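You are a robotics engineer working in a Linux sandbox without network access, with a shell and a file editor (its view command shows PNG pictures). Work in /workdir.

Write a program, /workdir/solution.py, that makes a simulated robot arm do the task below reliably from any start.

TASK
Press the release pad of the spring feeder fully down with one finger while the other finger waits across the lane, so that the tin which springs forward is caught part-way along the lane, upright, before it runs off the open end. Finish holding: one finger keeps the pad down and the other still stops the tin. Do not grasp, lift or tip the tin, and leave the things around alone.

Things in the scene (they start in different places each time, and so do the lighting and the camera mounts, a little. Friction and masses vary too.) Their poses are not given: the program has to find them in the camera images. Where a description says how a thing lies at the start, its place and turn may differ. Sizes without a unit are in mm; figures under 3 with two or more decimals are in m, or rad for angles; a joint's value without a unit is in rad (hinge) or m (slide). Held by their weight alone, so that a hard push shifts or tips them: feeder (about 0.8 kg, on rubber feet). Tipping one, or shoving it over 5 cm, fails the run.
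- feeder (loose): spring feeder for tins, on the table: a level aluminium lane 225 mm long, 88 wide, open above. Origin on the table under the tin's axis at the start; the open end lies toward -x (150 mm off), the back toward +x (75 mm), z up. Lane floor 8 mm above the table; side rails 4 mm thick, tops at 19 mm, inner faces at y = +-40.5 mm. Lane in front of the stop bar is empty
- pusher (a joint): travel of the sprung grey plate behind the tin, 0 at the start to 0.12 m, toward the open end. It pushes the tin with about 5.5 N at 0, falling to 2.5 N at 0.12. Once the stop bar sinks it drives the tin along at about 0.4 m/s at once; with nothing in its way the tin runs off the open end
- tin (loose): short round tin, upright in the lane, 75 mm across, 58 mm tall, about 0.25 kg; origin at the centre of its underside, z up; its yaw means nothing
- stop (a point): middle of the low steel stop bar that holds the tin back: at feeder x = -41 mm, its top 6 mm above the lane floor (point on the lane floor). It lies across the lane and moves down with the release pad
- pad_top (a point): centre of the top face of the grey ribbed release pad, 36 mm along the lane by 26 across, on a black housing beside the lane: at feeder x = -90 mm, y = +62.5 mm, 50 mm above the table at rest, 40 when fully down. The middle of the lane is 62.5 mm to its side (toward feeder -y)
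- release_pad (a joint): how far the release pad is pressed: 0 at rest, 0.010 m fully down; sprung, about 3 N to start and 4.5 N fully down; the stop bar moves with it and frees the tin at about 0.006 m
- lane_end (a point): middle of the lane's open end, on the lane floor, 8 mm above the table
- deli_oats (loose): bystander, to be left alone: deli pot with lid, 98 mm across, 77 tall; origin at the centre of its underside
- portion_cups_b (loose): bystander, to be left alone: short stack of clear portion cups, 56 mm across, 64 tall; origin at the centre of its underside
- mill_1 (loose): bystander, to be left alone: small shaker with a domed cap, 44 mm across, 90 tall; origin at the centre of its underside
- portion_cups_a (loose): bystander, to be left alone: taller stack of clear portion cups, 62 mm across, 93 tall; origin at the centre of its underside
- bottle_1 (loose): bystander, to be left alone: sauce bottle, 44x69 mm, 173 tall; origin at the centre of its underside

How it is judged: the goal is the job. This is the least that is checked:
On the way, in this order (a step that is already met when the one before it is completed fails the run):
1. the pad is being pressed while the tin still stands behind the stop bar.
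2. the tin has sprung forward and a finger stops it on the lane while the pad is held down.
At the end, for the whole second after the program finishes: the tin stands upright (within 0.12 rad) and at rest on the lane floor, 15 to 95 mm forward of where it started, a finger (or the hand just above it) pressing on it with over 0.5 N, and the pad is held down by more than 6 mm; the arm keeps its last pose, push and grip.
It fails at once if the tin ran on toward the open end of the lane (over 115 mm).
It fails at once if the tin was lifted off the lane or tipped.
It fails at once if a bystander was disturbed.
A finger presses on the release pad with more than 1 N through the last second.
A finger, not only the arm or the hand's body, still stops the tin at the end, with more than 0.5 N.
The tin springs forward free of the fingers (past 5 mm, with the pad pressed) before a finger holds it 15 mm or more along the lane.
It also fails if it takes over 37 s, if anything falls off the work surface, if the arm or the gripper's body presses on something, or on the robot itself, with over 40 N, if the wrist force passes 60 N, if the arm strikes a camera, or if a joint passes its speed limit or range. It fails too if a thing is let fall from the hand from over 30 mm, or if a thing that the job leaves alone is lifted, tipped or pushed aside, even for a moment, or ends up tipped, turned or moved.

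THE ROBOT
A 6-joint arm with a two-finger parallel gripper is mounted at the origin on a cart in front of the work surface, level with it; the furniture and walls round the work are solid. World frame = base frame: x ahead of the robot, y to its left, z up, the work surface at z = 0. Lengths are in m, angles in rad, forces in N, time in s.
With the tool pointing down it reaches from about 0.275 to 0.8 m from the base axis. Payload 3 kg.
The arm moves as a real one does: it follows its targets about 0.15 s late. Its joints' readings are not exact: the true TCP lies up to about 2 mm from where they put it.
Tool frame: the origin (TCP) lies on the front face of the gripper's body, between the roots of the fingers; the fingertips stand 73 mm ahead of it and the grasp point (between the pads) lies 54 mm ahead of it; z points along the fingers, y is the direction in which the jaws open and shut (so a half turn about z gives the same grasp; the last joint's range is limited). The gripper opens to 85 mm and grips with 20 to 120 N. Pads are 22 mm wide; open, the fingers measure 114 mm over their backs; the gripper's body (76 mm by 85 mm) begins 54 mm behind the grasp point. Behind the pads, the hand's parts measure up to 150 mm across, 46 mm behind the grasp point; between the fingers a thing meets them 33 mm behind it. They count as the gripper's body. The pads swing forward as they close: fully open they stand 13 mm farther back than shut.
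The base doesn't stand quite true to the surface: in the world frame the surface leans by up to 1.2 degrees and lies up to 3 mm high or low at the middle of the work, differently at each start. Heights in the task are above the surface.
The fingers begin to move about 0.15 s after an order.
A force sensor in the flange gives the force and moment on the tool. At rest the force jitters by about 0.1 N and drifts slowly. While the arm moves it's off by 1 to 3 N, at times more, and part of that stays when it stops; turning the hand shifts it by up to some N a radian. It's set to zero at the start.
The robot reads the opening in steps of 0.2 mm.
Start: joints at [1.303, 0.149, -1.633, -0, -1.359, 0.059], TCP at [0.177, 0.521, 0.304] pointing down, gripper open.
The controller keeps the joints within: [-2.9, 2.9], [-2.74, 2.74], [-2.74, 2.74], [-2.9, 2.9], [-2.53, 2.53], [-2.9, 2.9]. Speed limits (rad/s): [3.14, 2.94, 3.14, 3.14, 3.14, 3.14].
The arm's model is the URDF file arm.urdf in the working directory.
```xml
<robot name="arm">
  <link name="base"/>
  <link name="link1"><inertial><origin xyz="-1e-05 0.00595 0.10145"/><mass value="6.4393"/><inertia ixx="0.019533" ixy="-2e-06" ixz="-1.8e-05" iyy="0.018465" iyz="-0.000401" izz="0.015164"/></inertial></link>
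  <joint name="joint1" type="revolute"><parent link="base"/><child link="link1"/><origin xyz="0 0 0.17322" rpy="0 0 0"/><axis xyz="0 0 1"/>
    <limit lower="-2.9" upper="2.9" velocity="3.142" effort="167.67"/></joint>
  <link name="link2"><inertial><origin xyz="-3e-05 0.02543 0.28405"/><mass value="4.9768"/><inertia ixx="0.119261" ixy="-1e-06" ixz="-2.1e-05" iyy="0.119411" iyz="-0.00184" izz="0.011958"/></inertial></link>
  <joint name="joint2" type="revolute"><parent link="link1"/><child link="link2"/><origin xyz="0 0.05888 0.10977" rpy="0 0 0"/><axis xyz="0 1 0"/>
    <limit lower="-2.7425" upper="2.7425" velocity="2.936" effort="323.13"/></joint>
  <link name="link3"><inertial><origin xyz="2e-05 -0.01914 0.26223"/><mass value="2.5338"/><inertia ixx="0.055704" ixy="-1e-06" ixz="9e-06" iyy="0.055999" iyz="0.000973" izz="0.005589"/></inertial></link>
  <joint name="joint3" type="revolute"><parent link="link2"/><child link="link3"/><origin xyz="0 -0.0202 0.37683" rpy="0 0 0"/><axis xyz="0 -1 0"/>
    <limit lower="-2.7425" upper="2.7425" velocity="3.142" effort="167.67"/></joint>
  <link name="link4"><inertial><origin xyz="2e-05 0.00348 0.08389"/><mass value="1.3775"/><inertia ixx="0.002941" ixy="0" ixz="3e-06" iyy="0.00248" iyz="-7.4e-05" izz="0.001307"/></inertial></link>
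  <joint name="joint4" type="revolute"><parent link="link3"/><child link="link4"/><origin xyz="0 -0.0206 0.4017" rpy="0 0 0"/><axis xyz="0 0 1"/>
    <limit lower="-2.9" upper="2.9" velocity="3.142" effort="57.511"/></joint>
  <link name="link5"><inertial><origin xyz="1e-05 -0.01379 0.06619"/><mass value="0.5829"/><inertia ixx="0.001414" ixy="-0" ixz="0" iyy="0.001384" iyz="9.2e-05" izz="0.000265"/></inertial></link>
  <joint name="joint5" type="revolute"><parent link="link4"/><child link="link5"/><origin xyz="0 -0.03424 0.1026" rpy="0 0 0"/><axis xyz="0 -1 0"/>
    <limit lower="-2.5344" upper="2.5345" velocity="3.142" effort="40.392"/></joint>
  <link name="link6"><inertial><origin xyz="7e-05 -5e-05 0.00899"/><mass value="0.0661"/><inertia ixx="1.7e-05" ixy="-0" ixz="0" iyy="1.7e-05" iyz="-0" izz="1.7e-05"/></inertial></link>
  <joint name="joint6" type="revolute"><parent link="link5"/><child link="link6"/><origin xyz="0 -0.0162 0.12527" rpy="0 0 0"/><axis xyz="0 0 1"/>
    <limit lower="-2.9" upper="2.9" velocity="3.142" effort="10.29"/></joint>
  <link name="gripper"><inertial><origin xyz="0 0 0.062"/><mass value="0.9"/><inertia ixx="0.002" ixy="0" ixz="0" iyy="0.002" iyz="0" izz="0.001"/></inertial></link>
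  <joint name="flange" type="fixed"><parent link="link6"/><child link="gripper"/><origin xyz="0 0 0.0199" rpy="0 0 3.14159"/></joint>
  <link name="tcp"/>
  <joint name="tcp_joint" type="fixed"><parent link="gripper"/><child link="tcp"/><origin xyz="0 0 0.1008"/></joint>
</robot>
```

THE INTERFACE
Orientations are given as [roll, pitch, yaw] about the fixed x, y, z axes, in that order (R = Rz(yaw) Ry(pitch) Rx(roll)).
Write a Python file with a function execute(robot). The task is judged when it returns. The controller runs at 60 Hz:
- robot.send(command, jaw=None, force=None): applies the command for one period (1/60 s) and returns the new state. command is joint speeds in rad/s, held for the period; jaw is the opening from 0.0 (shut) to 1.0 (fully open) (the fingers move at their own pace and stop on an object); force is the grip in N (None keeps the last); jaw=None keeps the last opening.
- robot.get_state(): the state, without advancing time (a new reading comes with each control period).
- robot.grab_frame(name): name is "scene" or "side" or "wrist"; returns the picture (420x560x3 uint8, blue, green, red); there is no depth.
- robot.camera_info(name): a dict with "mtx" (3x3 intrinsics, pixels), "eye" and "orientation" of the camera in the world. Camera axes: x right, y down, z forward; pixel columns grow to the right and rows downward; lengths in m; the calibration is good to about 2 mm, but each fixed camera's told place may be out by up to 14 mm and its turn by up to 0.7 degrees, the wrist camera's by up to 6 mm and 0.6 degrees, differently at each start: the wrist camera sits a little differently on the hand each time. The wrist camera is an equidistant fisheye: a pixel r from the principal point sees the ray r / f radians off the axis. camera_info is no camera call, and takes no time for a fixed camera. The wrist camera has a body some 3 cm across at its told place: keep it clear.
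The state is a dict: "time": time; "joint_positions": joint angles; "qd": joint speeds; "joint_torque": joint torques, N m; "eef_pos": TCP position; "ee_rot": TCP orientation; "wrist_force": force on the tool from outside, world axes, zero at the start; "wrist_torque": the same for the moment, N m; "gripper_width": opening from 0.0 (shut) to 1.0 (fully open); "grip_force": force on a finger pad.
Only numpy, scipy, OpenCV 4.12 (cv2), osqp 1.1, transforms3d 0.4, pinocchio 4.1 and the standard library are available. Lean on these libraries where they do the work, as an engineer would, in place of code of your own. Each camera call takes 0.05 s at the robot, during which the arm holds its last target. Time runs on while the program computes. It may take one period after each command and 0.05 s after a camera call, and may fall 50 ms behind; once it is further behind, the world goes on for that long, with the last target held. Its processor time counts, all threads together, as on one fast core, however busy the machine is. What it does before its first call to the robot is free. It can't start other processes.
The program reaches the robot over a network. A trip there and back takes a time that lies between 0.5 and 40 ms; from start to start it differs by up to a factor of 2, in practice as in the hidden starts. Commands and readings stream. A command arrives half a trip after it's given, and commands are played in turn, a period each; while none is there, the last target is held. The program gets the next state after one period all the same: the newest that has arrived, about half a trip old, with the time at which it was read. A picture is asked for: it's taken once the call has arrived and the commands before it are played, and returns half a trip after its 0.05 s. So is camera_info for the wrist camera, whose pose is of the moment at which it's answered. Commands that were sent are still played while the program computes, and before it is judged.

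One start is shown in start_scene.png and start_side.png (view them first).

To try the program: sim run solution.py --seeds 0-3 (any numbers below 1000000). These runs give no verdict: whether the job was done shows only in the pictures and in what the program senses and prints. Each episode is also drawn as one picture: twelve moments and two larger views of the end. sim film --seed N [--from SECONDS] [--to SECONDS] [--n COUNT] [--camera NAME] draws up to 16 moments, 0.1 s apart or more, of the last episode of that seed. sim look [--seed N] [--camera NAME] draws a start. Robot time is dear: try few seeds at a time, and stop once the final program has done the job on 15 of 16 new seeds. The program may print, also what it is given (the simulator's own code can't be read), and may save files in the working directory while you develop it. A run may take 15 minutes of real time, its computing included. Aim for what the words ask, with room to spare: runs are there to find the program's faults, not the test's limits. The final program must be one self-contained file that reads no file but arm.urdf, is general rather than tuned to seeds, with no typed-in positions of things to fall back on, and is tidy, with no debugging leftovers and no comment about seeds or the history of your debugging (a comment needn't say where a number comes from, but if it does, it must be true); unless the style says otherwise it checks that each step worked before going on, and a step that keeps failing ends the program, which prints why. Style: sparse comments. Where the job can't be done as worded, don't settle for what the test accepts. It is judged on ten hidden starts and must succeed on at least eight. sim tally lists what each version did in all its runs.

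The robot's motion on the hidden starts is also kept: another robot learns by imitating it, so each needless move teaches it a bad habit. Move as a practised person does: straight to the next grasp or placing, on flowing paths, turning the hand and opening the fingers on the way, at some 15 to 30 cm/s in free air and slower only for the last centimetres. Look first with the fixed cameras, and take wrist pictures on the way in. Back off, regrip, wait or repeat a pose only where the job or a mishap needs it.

View /workdir/start_scene.png

View /workdir/start_side.png

```bash
cd /workdir; ls -la; sim --help; cat arm.urdf | head -50; nproc
```

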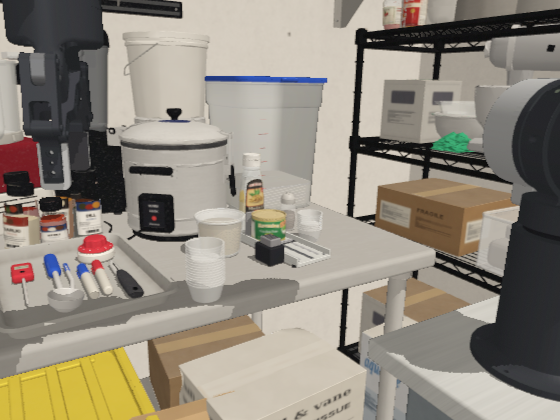

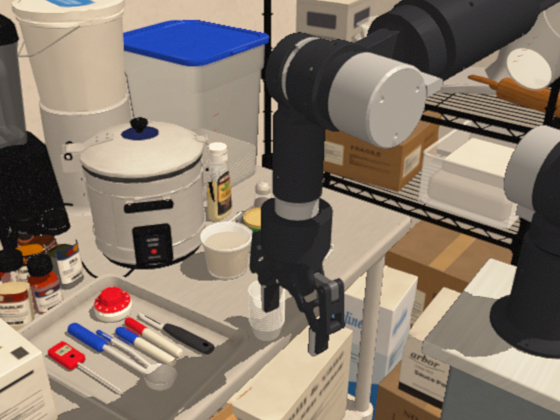

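```text
total 644
drwxr-xr-x  3 agent agent   4096 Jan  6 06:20 .
drwxr-xr-x 23 root  root    4096 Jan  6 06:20 ..
-rw-r--r--  1 agent agent   3056 Jan  1  1970 arm.urdf
drwxr-xr-x  2 agent agent   4096 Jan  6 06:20 pics
-rw-r--r--  1 agent agent 278490 Jan  1  1970 start_scene.png
-rw-r--r--  1 agent agent 363430 Jan  1  1970 start_side.png
usage: sim [-h] {run,look,film,tally} ...

positional arguments:
  {run,look,film,tally}

options:
  -h, --help            show this help message and exit
<robot name="arm">
  <link name="base"/>
  <link name="link1"><inertial><origin xyz="-1e-05 0.00595 0.10145"/><mass value="6.4393"/><inertia ixx="0.019533" ixy="-2e-06" ixz="-1.8e-05" iyy="0.018465" iyz="-0.000401" izz="0.015164"/></inertial></link>
  <joint name="joint1" type="revolute"><parent link="base"/><child link="link1"/><origin xyz="0 0 0.17322" rpy="0 0 0"/><axis xyz="0 0 1"/>
    <limit lower="-2.9" upper="2.9" velocity="3.142" effort="167.67"/></joint>
  <link name="link2"><inertial><origin xyz="-3e-05 0.02543 0.28405"/><mass value="4.9768"/><inertia ixx="0.119261" ixy="-1e-06" ixz="-2.1e-05" iyy="0.119411" iyz="-0.00184" izz="0.011958"/></inertial></link>
  <joint name="joint2" type="revolute"><parent link="link1"/><child link="link2"/><origin xyz="0 0.05888 0.10977" rpy="0 0 0"/><axis xyz="0 1 0"/>
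    <limit lower="-2.7425" upper="2.7425" velocity="2.936" effort="323.13"/></joint>
  <link name="link3"><inertial><origin xyz="2e-05 -0.01914 0.26223"/><mass value="2.5338"/><inertia ixx="0.055704" ixy="-1e-06" ixz="9e-06" iyy="0.055999" iyz="0.000973" izz="0.005589"/></inertial></link>
  <joint name="joint3" type="revolute"><parent link="link2"/><child link="link3"/><origin xyz="0 -0.0202 0.37683" rpy="0 0 0"/><axis xyz="0 -1 0"/>
    <limit lower="-2.7425" upper="2.7425" velocity="3.142" effort="167.67"/></joint>
  <link name="link4"><inertial><origin xyz="2e-05 0.00348 0.08389"/><mass value="1.3775"/><inertia ixx="0.002941" ixy="0" ixz="3e-06" iyy="0.00248" iyz="-7.4e-05" izz="0.001307"/></inertial></link>
  <joint name="joint4" type="revolute"><parent link="link3"/><child link="link4"/><origin xyz="0 -0.0206 0.4017" rpy="0 0 0"/><axis xyz="0 0 1"/>
    <limit lower="-2.9" upper="2.9" velocity="3.142" effort="57.511"/></joint>
  <link name="link5"><inertial><origin xyz="1e-05 -0.01379 0.06619"/><mass value="0.5829"/><inertia ixx="0.001414" ixy="-0" ixz="0" iyy="0.001384" iyz="9.2e-05" izz="0.000265"/></inertial></link>
  <joint name="joint5" type="revolute"><parent link="link4"/><child link="link5"/><origin xyz="0 -0.03424 0.1026" rpy="0 0 0"/><axis xyz="0 -1 0"/>
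    <limit lower="-2.5344" upper="2.5345" velocity="3.142" effort="40.392"/></joint>
  <link name="link6"><inertial><origin xyz="7e-05 -5e-05 0.00899"/><mass value="0.0661"/><inertia ixx="1.7e-05" ixy="-0" ixz="0" iyy="1.7e-05" iyz="-0" izz="1.7e-05"/></inertial></link>
  <joint name="joint6" type="revolute"><parent link="link5"/><child link="link6"/><origin xyz="0 -0.0162 0.12527" rpy="0 0 0"/><axis xyz="0 0 1"/>
    <limit lower="-2.9" upper="2.9" velocity="3.142" effort="10.29"/></joint>
  <link name="gripper"><inertial><origin xyz="0 0 0.062"/><mass value="0.9"/><inertia ixx="0.002" ixy="0" ixz="0" iyy="0.002" iyz="0" izz="0.001"/></inertial></link>
  <joint name="flange" type="fixed"><parent link="link6"/><child link="gripper"/><origin xyz="0 0 0.0199" rpy="0 0 3.14159"/></joint>
  <link name="tcp"/>
  <joint name="tcp_joint" type="fixed"><parent link="gripper"/><child link="tcp"/><origin xyz="0 0 0.1008"/></joint>
</robot>4
```

```bash
cd /workdir; sim run --help; sim look --help; sim film --help; for s in 0 1 2 3 4 5; do sim look --seed $s; done; ls pics
```

```text
usage: sim run [-h] [--seeds SEEDS] [--film] program

positional arguments:
  program

options:
  -h, --help     show this help message and exit
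  --seeds SEEDS
  --film
usage: sim look [-h] [--seed SEED] [--camera CAMERA]

options:
  -h, --help       show this help message and exit
  --seed SEED
  --camera CAMERA
usage: sim film [-h] [--seed SEED] [--from START] [--to STOP] [--n N]
                [--camera CAMERA]

options:
  -h, --help       show this help message and exit
  --seed SEED
  --from START
  --to STOP
  --n N
  --camera CAMERA
picture: /workdir/pics/look_1.png
picture: /workdir/pics/look_2.png
picture: /workdir/pics/look_3.png
picture: /workdir/pics/look_4.png
picture: /workdir/pics/look_5.png
picture: /workdir/pics/look_6.png
look_1.png
look_2.png
look_3.png
look_4.png
look_5.png
look_6.png
```

```bash
cd /workdir; python3 -c "
import cv2,numpy as np
ims=[cv2.imread(f'pics/look_{i}.png') for i in range(1,7)]
print(ims[0].shape)
cv2.imwrite('m.png',np.vstack([np.hstack(ims[i:i+2]) for i in (0,2,4)]))"
```

View /workdir/m.png

```text
(420, 560, 3)
```

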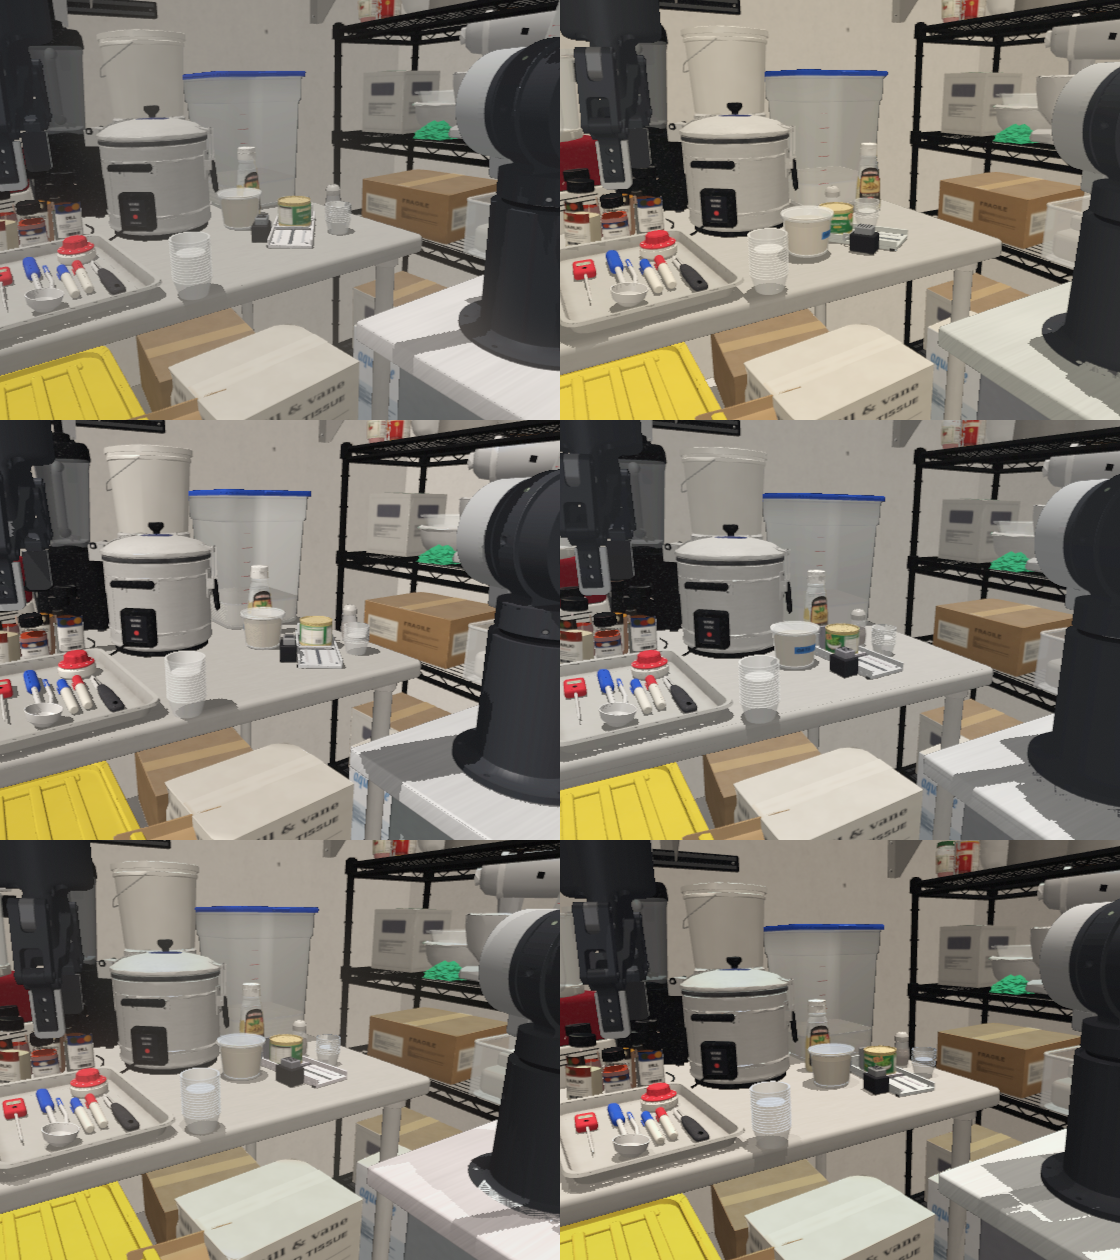

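```bash
cd /workdir; mkdir -p data; cat > probe0.py <<'E'
import numpy as np, pickle, glob
def execute(robot):
    d={'state':robot.get_state()}
    for c in ('scene','side','wrist'):
        d[c]=(robot.grab_frame(c),robot.camera_info(c))
        print(c,d[c][1])
    print(d['state'])
    import time
    k=int(abs(d['scene'][1]['eye'][0])*1e6)
    pickle.dump(d,open(f'data/s_{k}.pkl','wb')); print(k)
E
sim run probe0.py --seeds 0-1; ls data
```

```text
seed 0: ran (1.45 s)
  peaks (forces smoothed over 0.04 s; joint_speed as a share of its limit): {'wrist_N': 0.02, 'joint_speed': 0.0}
  printed:
    scene {'mtx': array([[465.05619021,   0.        , 273.94514966],
           [  0.        , 465.05619021, 211.38084248],
           [  0.        ,   0.        ,   1.        ]]), 'eye': array([-0.28020346,  0.54301046,  0.32237308]), 'orientation': array([-1.84508911,  0.03875923, -2.14569596])}
    side {'mtx': array([[635.56221489,   0.        , 273.0195478 ],
           [  0.        , 635.56221489, 213.17509523],
           [  0.        ,   0.        ,   1.        ]]), 'eye': array([-0.13891675,  0.99896533,  0.71463247]), 'orientation': array([-2.09207172,  0.01674481, -2.537288  ])}
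    wrist {'mtx': array([[325.1922621 ,   0.        , 283.38525924],
           [  0.        , 325.1922621 , 208.07126101],
           [  0.        ,   0.        ,   1.        ]]), 'eye': array([0.198726  , 0.58437301, 0.37225031]), 'orientation': array([ 2.86902346e+00, -1.34028601e-03, -3.27450283e-01])}
    {'time': 0.0, 'joint_positions': array([ 1.30289910e+00,  1.49610494e-01, -1.63353703e+00,  8.12207934e-05,
           -1.35949568e+00,  5.88933115e-02]), 'qd': array([ 0.00168305, -0.00054157, -0.00257278, -0.0011694 , -0.0029358 ,
            0.00024621]), 'joint_torque': array([-4.12075666e-02, -3.49876376e+01,  2.00781170e+01, -7.01403446e-01,
           -2.96668473e-02,  3.03448616e-03]), 'eef_pos': array([0.17647796, 0.52074139, 0.30335095]), 'ee_rot': array([-3.14157523e+00,  1.05340155e-03,  1.24398872e+00]), 'wrist_force': array([0., 0., 0.]), 'wrist_torque': array([-3.33708784e-05, -4.69538920e-04,  2.84028976e-04]), 'grip_force': 0.0, 'gripper_width': 1.0001170960187353}
    280203
seed 1: ran (1.45 s)
  peaks (forces smoothed over 0.04 s; joint_speed as a share of its limit): {'wrist_N': 0.02, 'joint_speed': 0.0}
  printed:
    scene {'mtx': array([[465.05619021,   0.        , 273.94514966],
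           [  0.        , 465.05619021, 211.38084248],
           [  0.        ,   0.        ,   1.        ]]), 'eye': array([-0.25546454,  0.56763277,  0.32157137]), 'orientation': array([-1.85140855e+00, -8.46807190e-04, -2.10874421e+00])}
    side {'mtx': array([[635.56221489,   0.        , 273.0195478 ],
           [  0.        , 635.56221489, 213.17509523],
           [  0.        ,   0.        ,   1.        ]]), 'eye': array([-0.10925537,  1.01182134,  0.73508677]), 'orientation': array([-2.10687501, -0.01120025, -2.55744481])}
    wrist {'mtx': array([[325.1922621 ,   0.        , 283.38525924],
           [  0.        , 325.1922621 , 208.07126101],
           [  0.        ,   0.        ,   1.        ]]), 'eye': array([0.19870984, 0.58437641, 0.37225943]), 'orientation': array([ 2.86902331e+00, -1.33703805e-03, -3.27435256e-01])}
    {'time': 0.0, 'joint_positions': array([ 1.30291859e+00,  1.49604595e-01, -1.63354469e+00,  8.14172567e-05,
           -1.35950058e+00,  5.89014629e-02]), 'qd': array([-0.00052539,  0.00068688, -0.00187467, -0.0004715 ,  0.00225736,
            0.00259315]), 'joint_torque': array([-4.25498514e-01, -3.43978146e+01,  2.53957449e+01, -7.29349814e-01,
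            1.59008900e-02,  7.00299248e-03]), 'eef_pos': array([0.1764667 , 0.52074096, 0.3033504 ]), 'ee_rot': array([-3.14157544e+00,  1.06006743e-03,  1.24400002e+00]), 'wrist_force': array([0., 0., 0.]), 'wrist_torque': array([0.00544222, 0.00362794, 0.00205069]), 'grip_force': 0.0, 'gripper_width': 1.0001170960187353}
    255464
2 run
s_255464.pkl
s_280203.pkl
```

```bash
cd /workdir; for s in 6 7 8 9 10 11; do sim look --seed $s --camera side; done; python3 -c "
import cv2,numpy as np,pickle
ims=[cv2.imread(f'pics/look_{i}.png') for i in range(7,13)]
cv2.imwrite('m.png',np.vstack([np.hstack(ims[i:i+2]) for i in (0,2,4)]))
ds=[pickle.load(open(f'data/s_{k}.pkl','rb')) for k in (280203,255464)]
a=np.hstack([d['wrist'][0] for d in ds])
b=np.hstack([cv2.resize(d['scene'][0][140:280,200:387],(560,420),interpolation=cv2.INTER_CUBIC) for d in ds])
cv2.imwrite('m2.png',np.vstack([a,b]))
"
```

View /workdir/m.png

View /workdir/m2.png

```text
picture: /workdir/pics/look_7.png
picture: /workdir/pics/look_8.png
picture: /workdir/pics/look_9.png
picture: /workdir/pics/look_10.png
picture: /workdir/pics/look_11.png
picture: /workdir/pics/look_12.png
```

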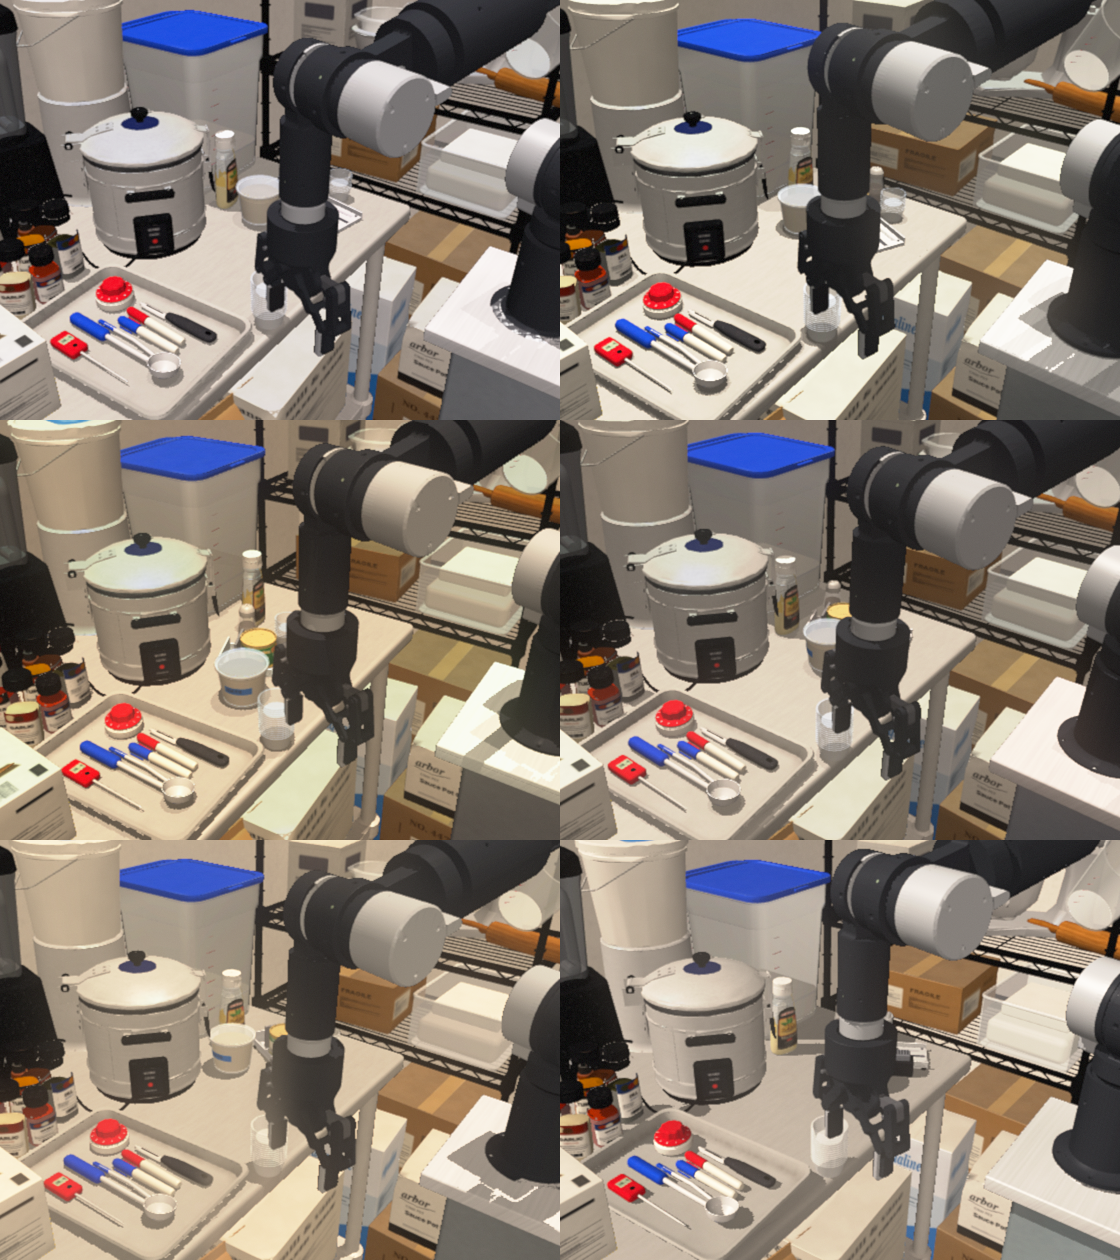

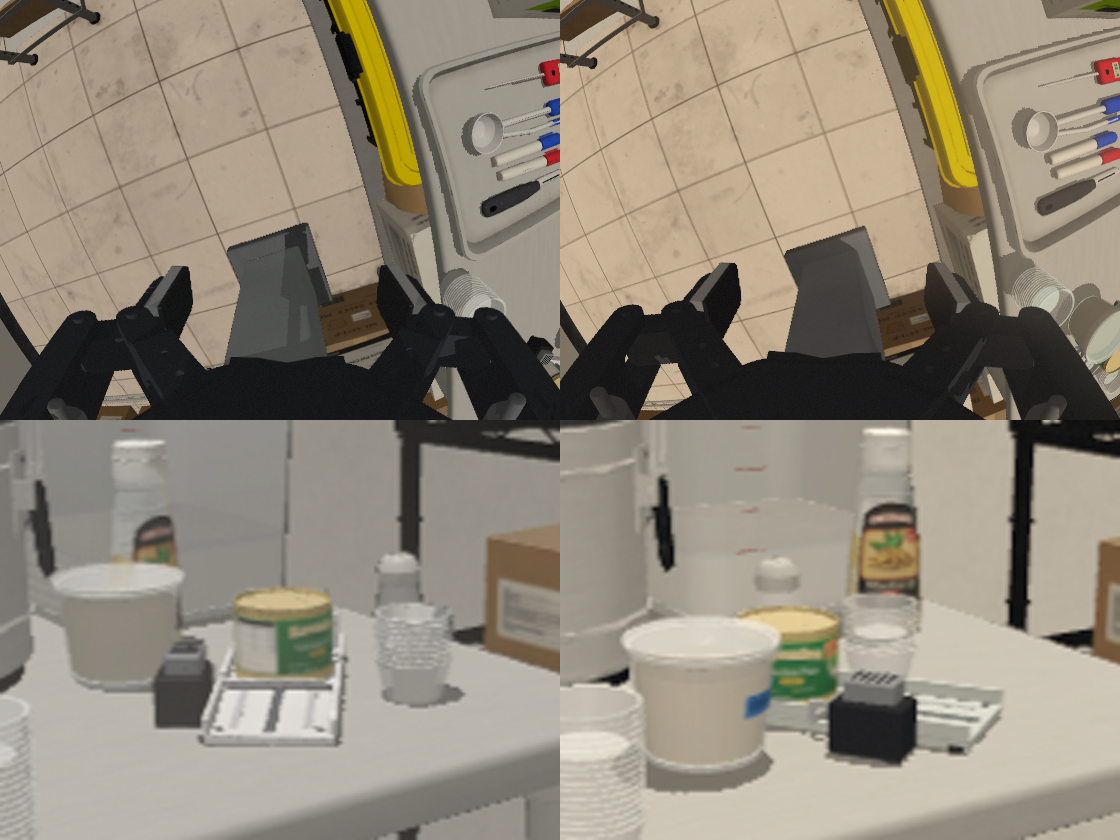

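```bash
cd /workdir; cat > t0.py <<'E'
import cv2,numpy as np,pickle
from transforms3d.euler import euler2mat
for k,pts in ((280203,[(294,201,.066),(262,217,.05),(246,147,.173)]),(255464,[(276,206,.066),(305,226,.05),(309,144,.173)])):
    d=pickle.load(open(f'data/s_{k}.pkl','rb')); im,ci=d['scene']
    R=euler2mat(*ci['orientation'])
    hsv=cv2.cvtColor(im,cv2.COLOR_BGR2HSV)
    for u,v,z in pts:
        r=R@np.linalg.solve(ci['mtx'],[u,v,1]); print(ci['eye']+r*(z-ci['eye'][2])/r[2],im[v,u],hsv[v,u],hsv[v+14,u+4])
    Rt=euler2mat(*d['state']['ee_rot']); w=d['wrist'][1]
    print(Rt.T@(w['eye']-d['state']['eef_pos']),Rt.T@euler2mat(*w['orientation']))
for i in range(1,7):
    im=cv2.imread(f'pics/look_{i}.png');hsv=cv2.cvtColor(im,cv2.COLOR_BGR2HSV)
    m=cv2.inRange(hsv,(17,60,90),(30,170,255)); g=cv2.inRange(hsv,(45,70,30),(85,255,255))
    o=im//2;o[m>0]=(0,255,255);o[g>0]=(0,255,0)
    cv2.imwrite(f'/tmp/o{i}.png',o)
ims=[cv2.imread(f'/tmp/o{i}.png') for i in range(1,7)]
cv2.imwrite('m.png',np.vstack([np.hstack(ims[i:i+2]) for i in (0,2,4)]))
E
python3 t0.py
```

View /workdir/m.png

```text
[ 0.53202543 -0.02394067  0.066     ] [145 189 207] [ 21  76 207] [ 60  58 110]
[0.51867818 0.06765546 0.05      ] [90 92 93] [20  8 93] [18 20 65]
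[0.68659752 0.0027001  0.173     ] [208 217 220] [ 23  14 220] [ 24   8 151]
[ 0.0673332   0.00064219 -0.06897034] [[-6.44088701e-04 -9.63365048e-01 -2.68192785e-01]
 [ 9.99998872e-01 -9.84438455e-04  1.13457797e-03]
 [-1.35703205e-03 -2.68191752e-01  9.63364595e-01]]
[0.5382445  0.08887259 0.066     ] [151 206 228] [ 21  86 228] [ 63 113  99]
[0.43727337 0.08528269 0.05      ] [132 138 139] [ 26  13 139] [135  15  33]
[ 0.63055802 -0.05588576  0.173     ] [214 230 237] [ 21  25 237] [ 19  28 156]
[ 0.06733479  0.0006371  -0.06898046] [[-6.40367436e-04 -9.63366802e-01 -2.68186494e-01]
 [ 9.99998879e-01 -9.79918824e-04  1.13225144e-03]
 [-1.35357444e-03 -2.68185469e-01  9.63366349e-01]]
```

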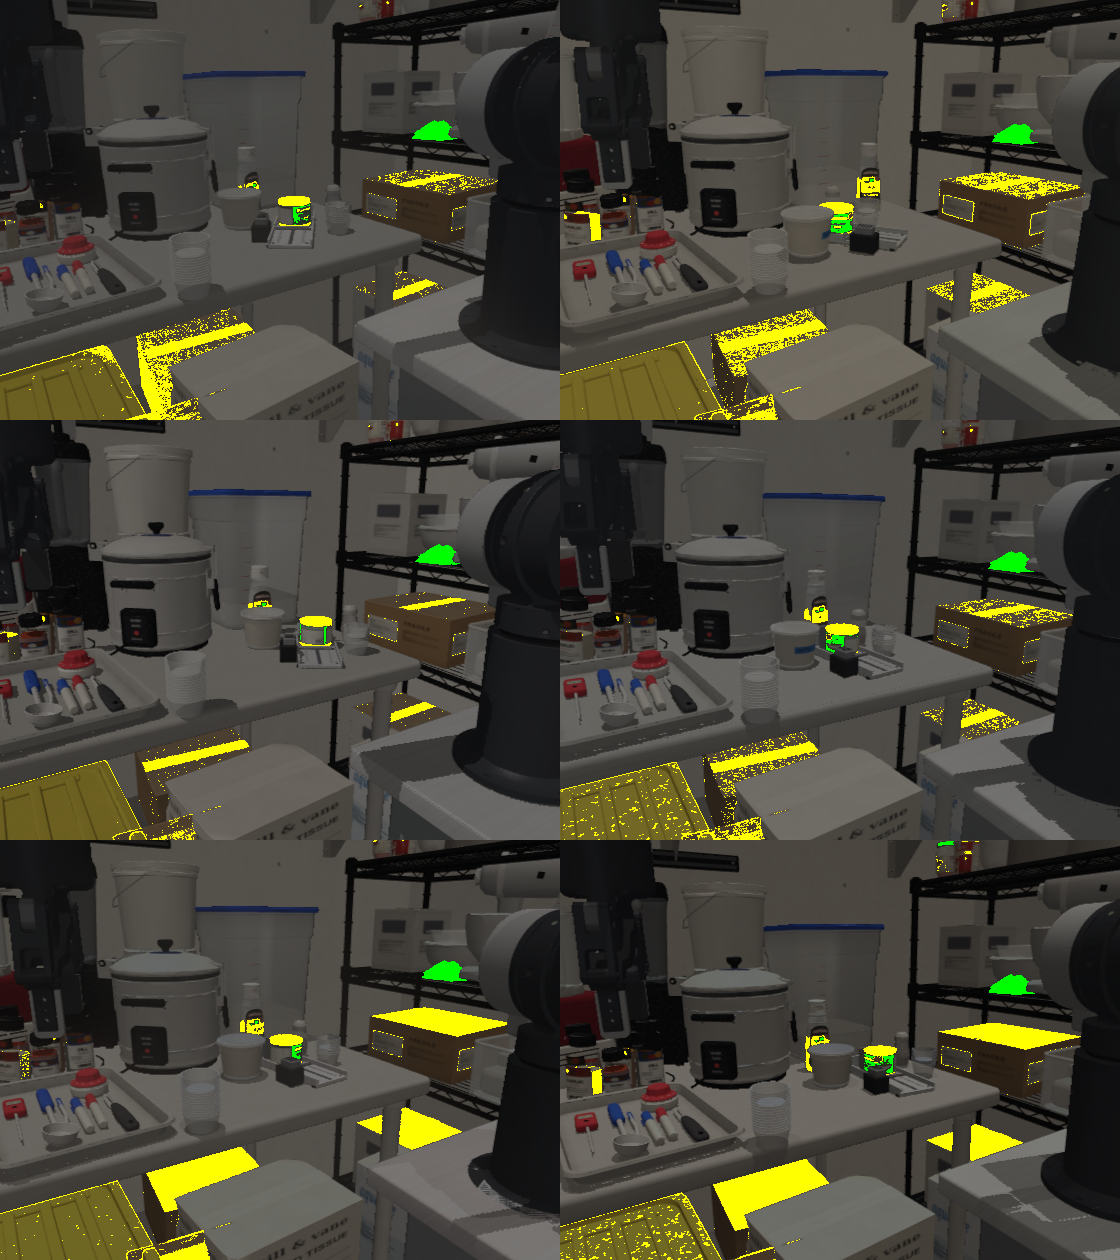

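```bash
cd /workdir; cat > probe1.py <<'E'
import numpy as np, pickle, pinocchio as pin
from transforms3d.euler import euler2mat
M=pin.buildModelFromUrdf('arm.urdf');D=M.createData();F=M.getFrameId('tcp')
def execute(robot):
    s=robot.get_state(); d={'state':s,'log':[],'pics':[]}
    for c in ('scene','wrist'): d[c]=(robot.grab_frame(c),robot.camera_info(c))
    q=s['joint_positions'].copy(); cur=np.r_[s['eef_pos'],s['ee_rot'][2]]
    def step(x,jaw):
        nonlocal q
        pin.framesForwardKinematics(M,D,q);T=D.oMf[F]
        e=np.r_[x[:3]-T.translation,pin.log3(euler2mat(np.pi,0,x[3])@T.rotation.T)]
        J=pin.computeFrameJacobian(M,D,q,F,pin.LOCAL_WORLD_ALIGNED)
        dq=np.linalg.solve(J,e);q=q+dq
        st=robot.send(dq*60,jaw=jaw);d['log'].append((st,q.copy()))
    def pic():
        t0=robot.get_state()['time'];im=robot.grab_frame('wrist');t1=robot.get_state()
        d['pics'].append((im,t0,t1,len(d['log'])))
    def move(g,T,jaw,pics=()):
        nonlocal cur
        g=np.array(g);n=int(T*60)
        for i in range(1,n+1):
            u=i/n;step(cur+(g-cur)*(10*u**3-15*u**4+6*u**5),jaw)
            if i in [int(p*n) for p in pics]:pic()
        cur=g
        for i in range(30):step(g,jaw)
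        pic()
    move([.45,.05,.29,0],3,.6,(.5,.6,.7,.8))
    y=-.55 if abs(d['scene'][1]['eye'][0]+.2802)<1e-3 else .2
    if y<0: move([.44,.05,.22,y],1.2,.6,(.5,)); move([.46,.05,.19,-1.3],1.2,1,(.5,))
    else: move([.43,.05,.22,y],1.2,.6,(.5,)); move([.43,.05,.19,.9],1.2,1,(.5,))
    k=int(abs(d['scene'][1]['eye'][0])*1e6)
    pickle.dump(d,open(f'data/p_{k}.pkl','wb')); print(k,[(p[1],p[2]['time']) for p in d['pics']])
E
sim run probe1.py --seeds 0-1; python3 -c "
import cv2,numpy as np,pickle
for k in (280203,255464):
  d=pickle.load(open(f'data/p_{k}.pkl','rb'));ims=[p[0] for p in d['pics']]
  cv2.imwrite(f'm{k}.png',np.vstack([np.hstack(ims[i:i+3]) for i in (0,3,6)]))
"
```

View /workdir/m280203.png

View /workdir/m255464.png

```text
seed 0: ran (8.76 s)
  peaks (forces smoothed over 0.04 s; joint_speed as a share of its limit): {'wrist_N': 1.09, 'joint_speed': 0.32}
  printed:
    280203 [(1.6, 1.65), (1.95, 2.0), (2.2833, 2.3333), (2.65, 2.7083), (3.8083, 3.8583), (4.4583, 4.5083), (5.6083, 5.6583), (6.2583, 6.3083), (7.4083, 7.4583)]
seed 1: ran (8.82 s, 0.06 s of it while the program computed)
  peaks (forces smoothed over 0.04 s; joint_speed as a share of its limit): {'wrist_N': 1.09, 'joint_speed': 0.3}
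  printed:
    255464 [(1.6, 1.65), (1.95, 2.0), (2.2833, 2.3333), (2.65, 2.7), (3.8, 3.8583), (4.4583, 4.5083), (5.6083, 5.6583), (6.2583, 6.3083), (7.4083, 7.4583)]
seed 0 drawn, picture: /workdir/pics/film_4_0.png
seed 1 drawn, picture: /workdir/pics/film_4_1.png
2 run
```

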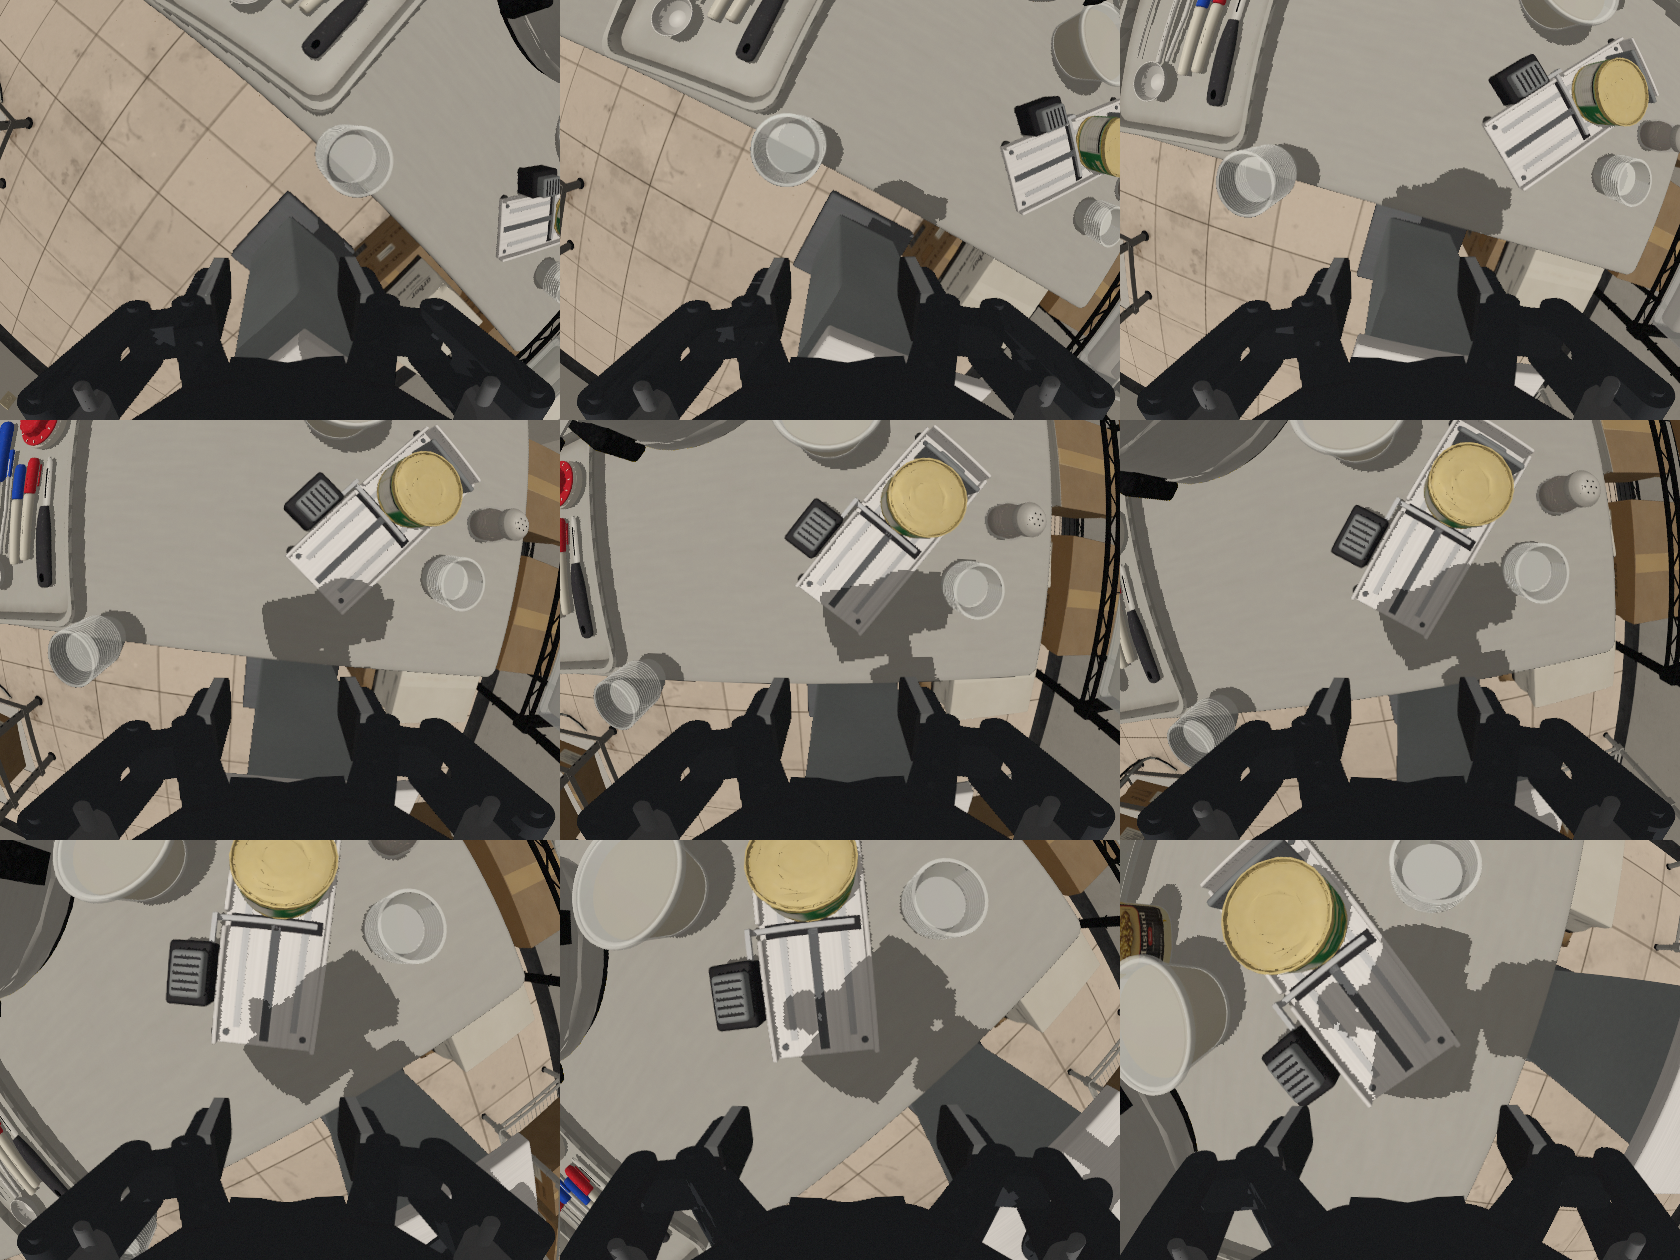

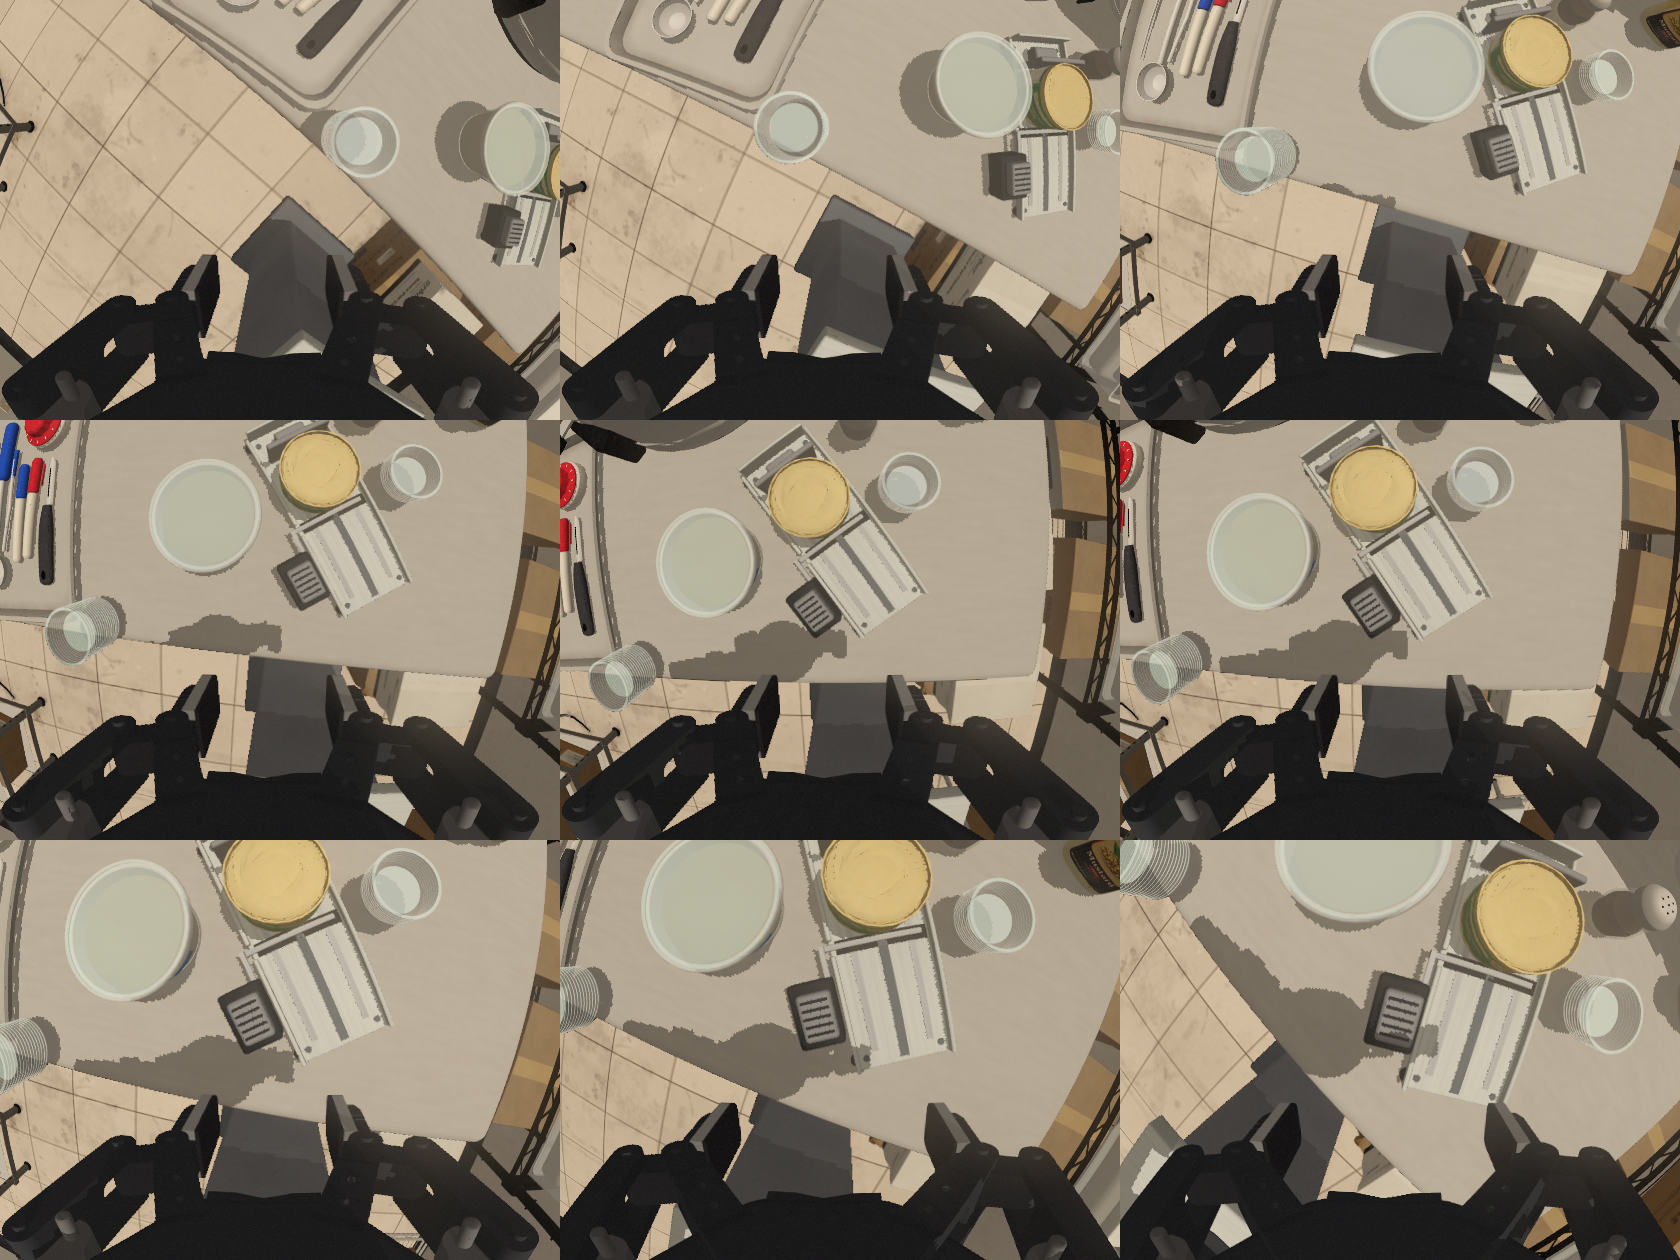

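```bash
cd /workdir; cat > t1.py <<'E'
import cv2,numpy as np,pickle
from transforms3d.euler import euler2mat
def proj(P,R,e,K):
    c=(P-e)@R; r=np.hypot(c[...,0],c[...,1]); th=np.arctan2(r,c[...,2])
    return c[...,:2]*(K[0,0]*th/np.maximum(r,1e-9))[...,None]+K[:2,2]
out=[];fo=[]
for k,o,yaw in ((280203,(.532,-.02),-.8),(255464,(.53,.07),.55)):
    d=pickle.load(open(f'data/p_{k}.pkl','rb'))
    Rt=euler2mat(*d['state']['ee_rot']); w=d['wrist'][1]
    t=Rt.T@(w['eye']-d['state']['eef_pos']);Rc=Rt.T@euler2mat(*w['orientation'])
    row=[]
    for i,z in ((6,.05),(8,.05),(6,.008)):
        im,_,s,_=d['pics'][i];Rt=euler2mat(*s['ee_rot'])
        X,Y=np.meshgrid(np.arange(-.17,.07,.0004),np.arange(.11,-.07,-.0004))
        P=np.stack([o[0]+np.cos(yaw)*X-np.sin(yaw)*Y,o[1]+np.sin(yaw)*X+np.cos(yaw)*Y,X*0+z],-1)
        uv=proj(P,Rt@Rc,s['eef_pos']+Rt@t,w['mtx']).astype('f4')
        row.append(cv2.remap(im,uv,None,cv2.INTER_CUBIC))
    out.append(np.hstack(row))
    for im in (d['wrist'][0],d['pics'][6][0]):
        fo.append(cv2.resize((255*(im[240:380,110:460]/255)**.5).astype('u1'),None,fx=2.6,fy=2.6,interpolation=cv2.INTER_CUBIC))
cv2.imwrite('m.png',np.vstack(out));cv2.imwrite('m2.png',np.vstack([np.hstack(fo[:2]),np.hstack(fo[2:])]))
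E
python3 t1.py
```

View /workdir/m.png

View /workdir/m2.png

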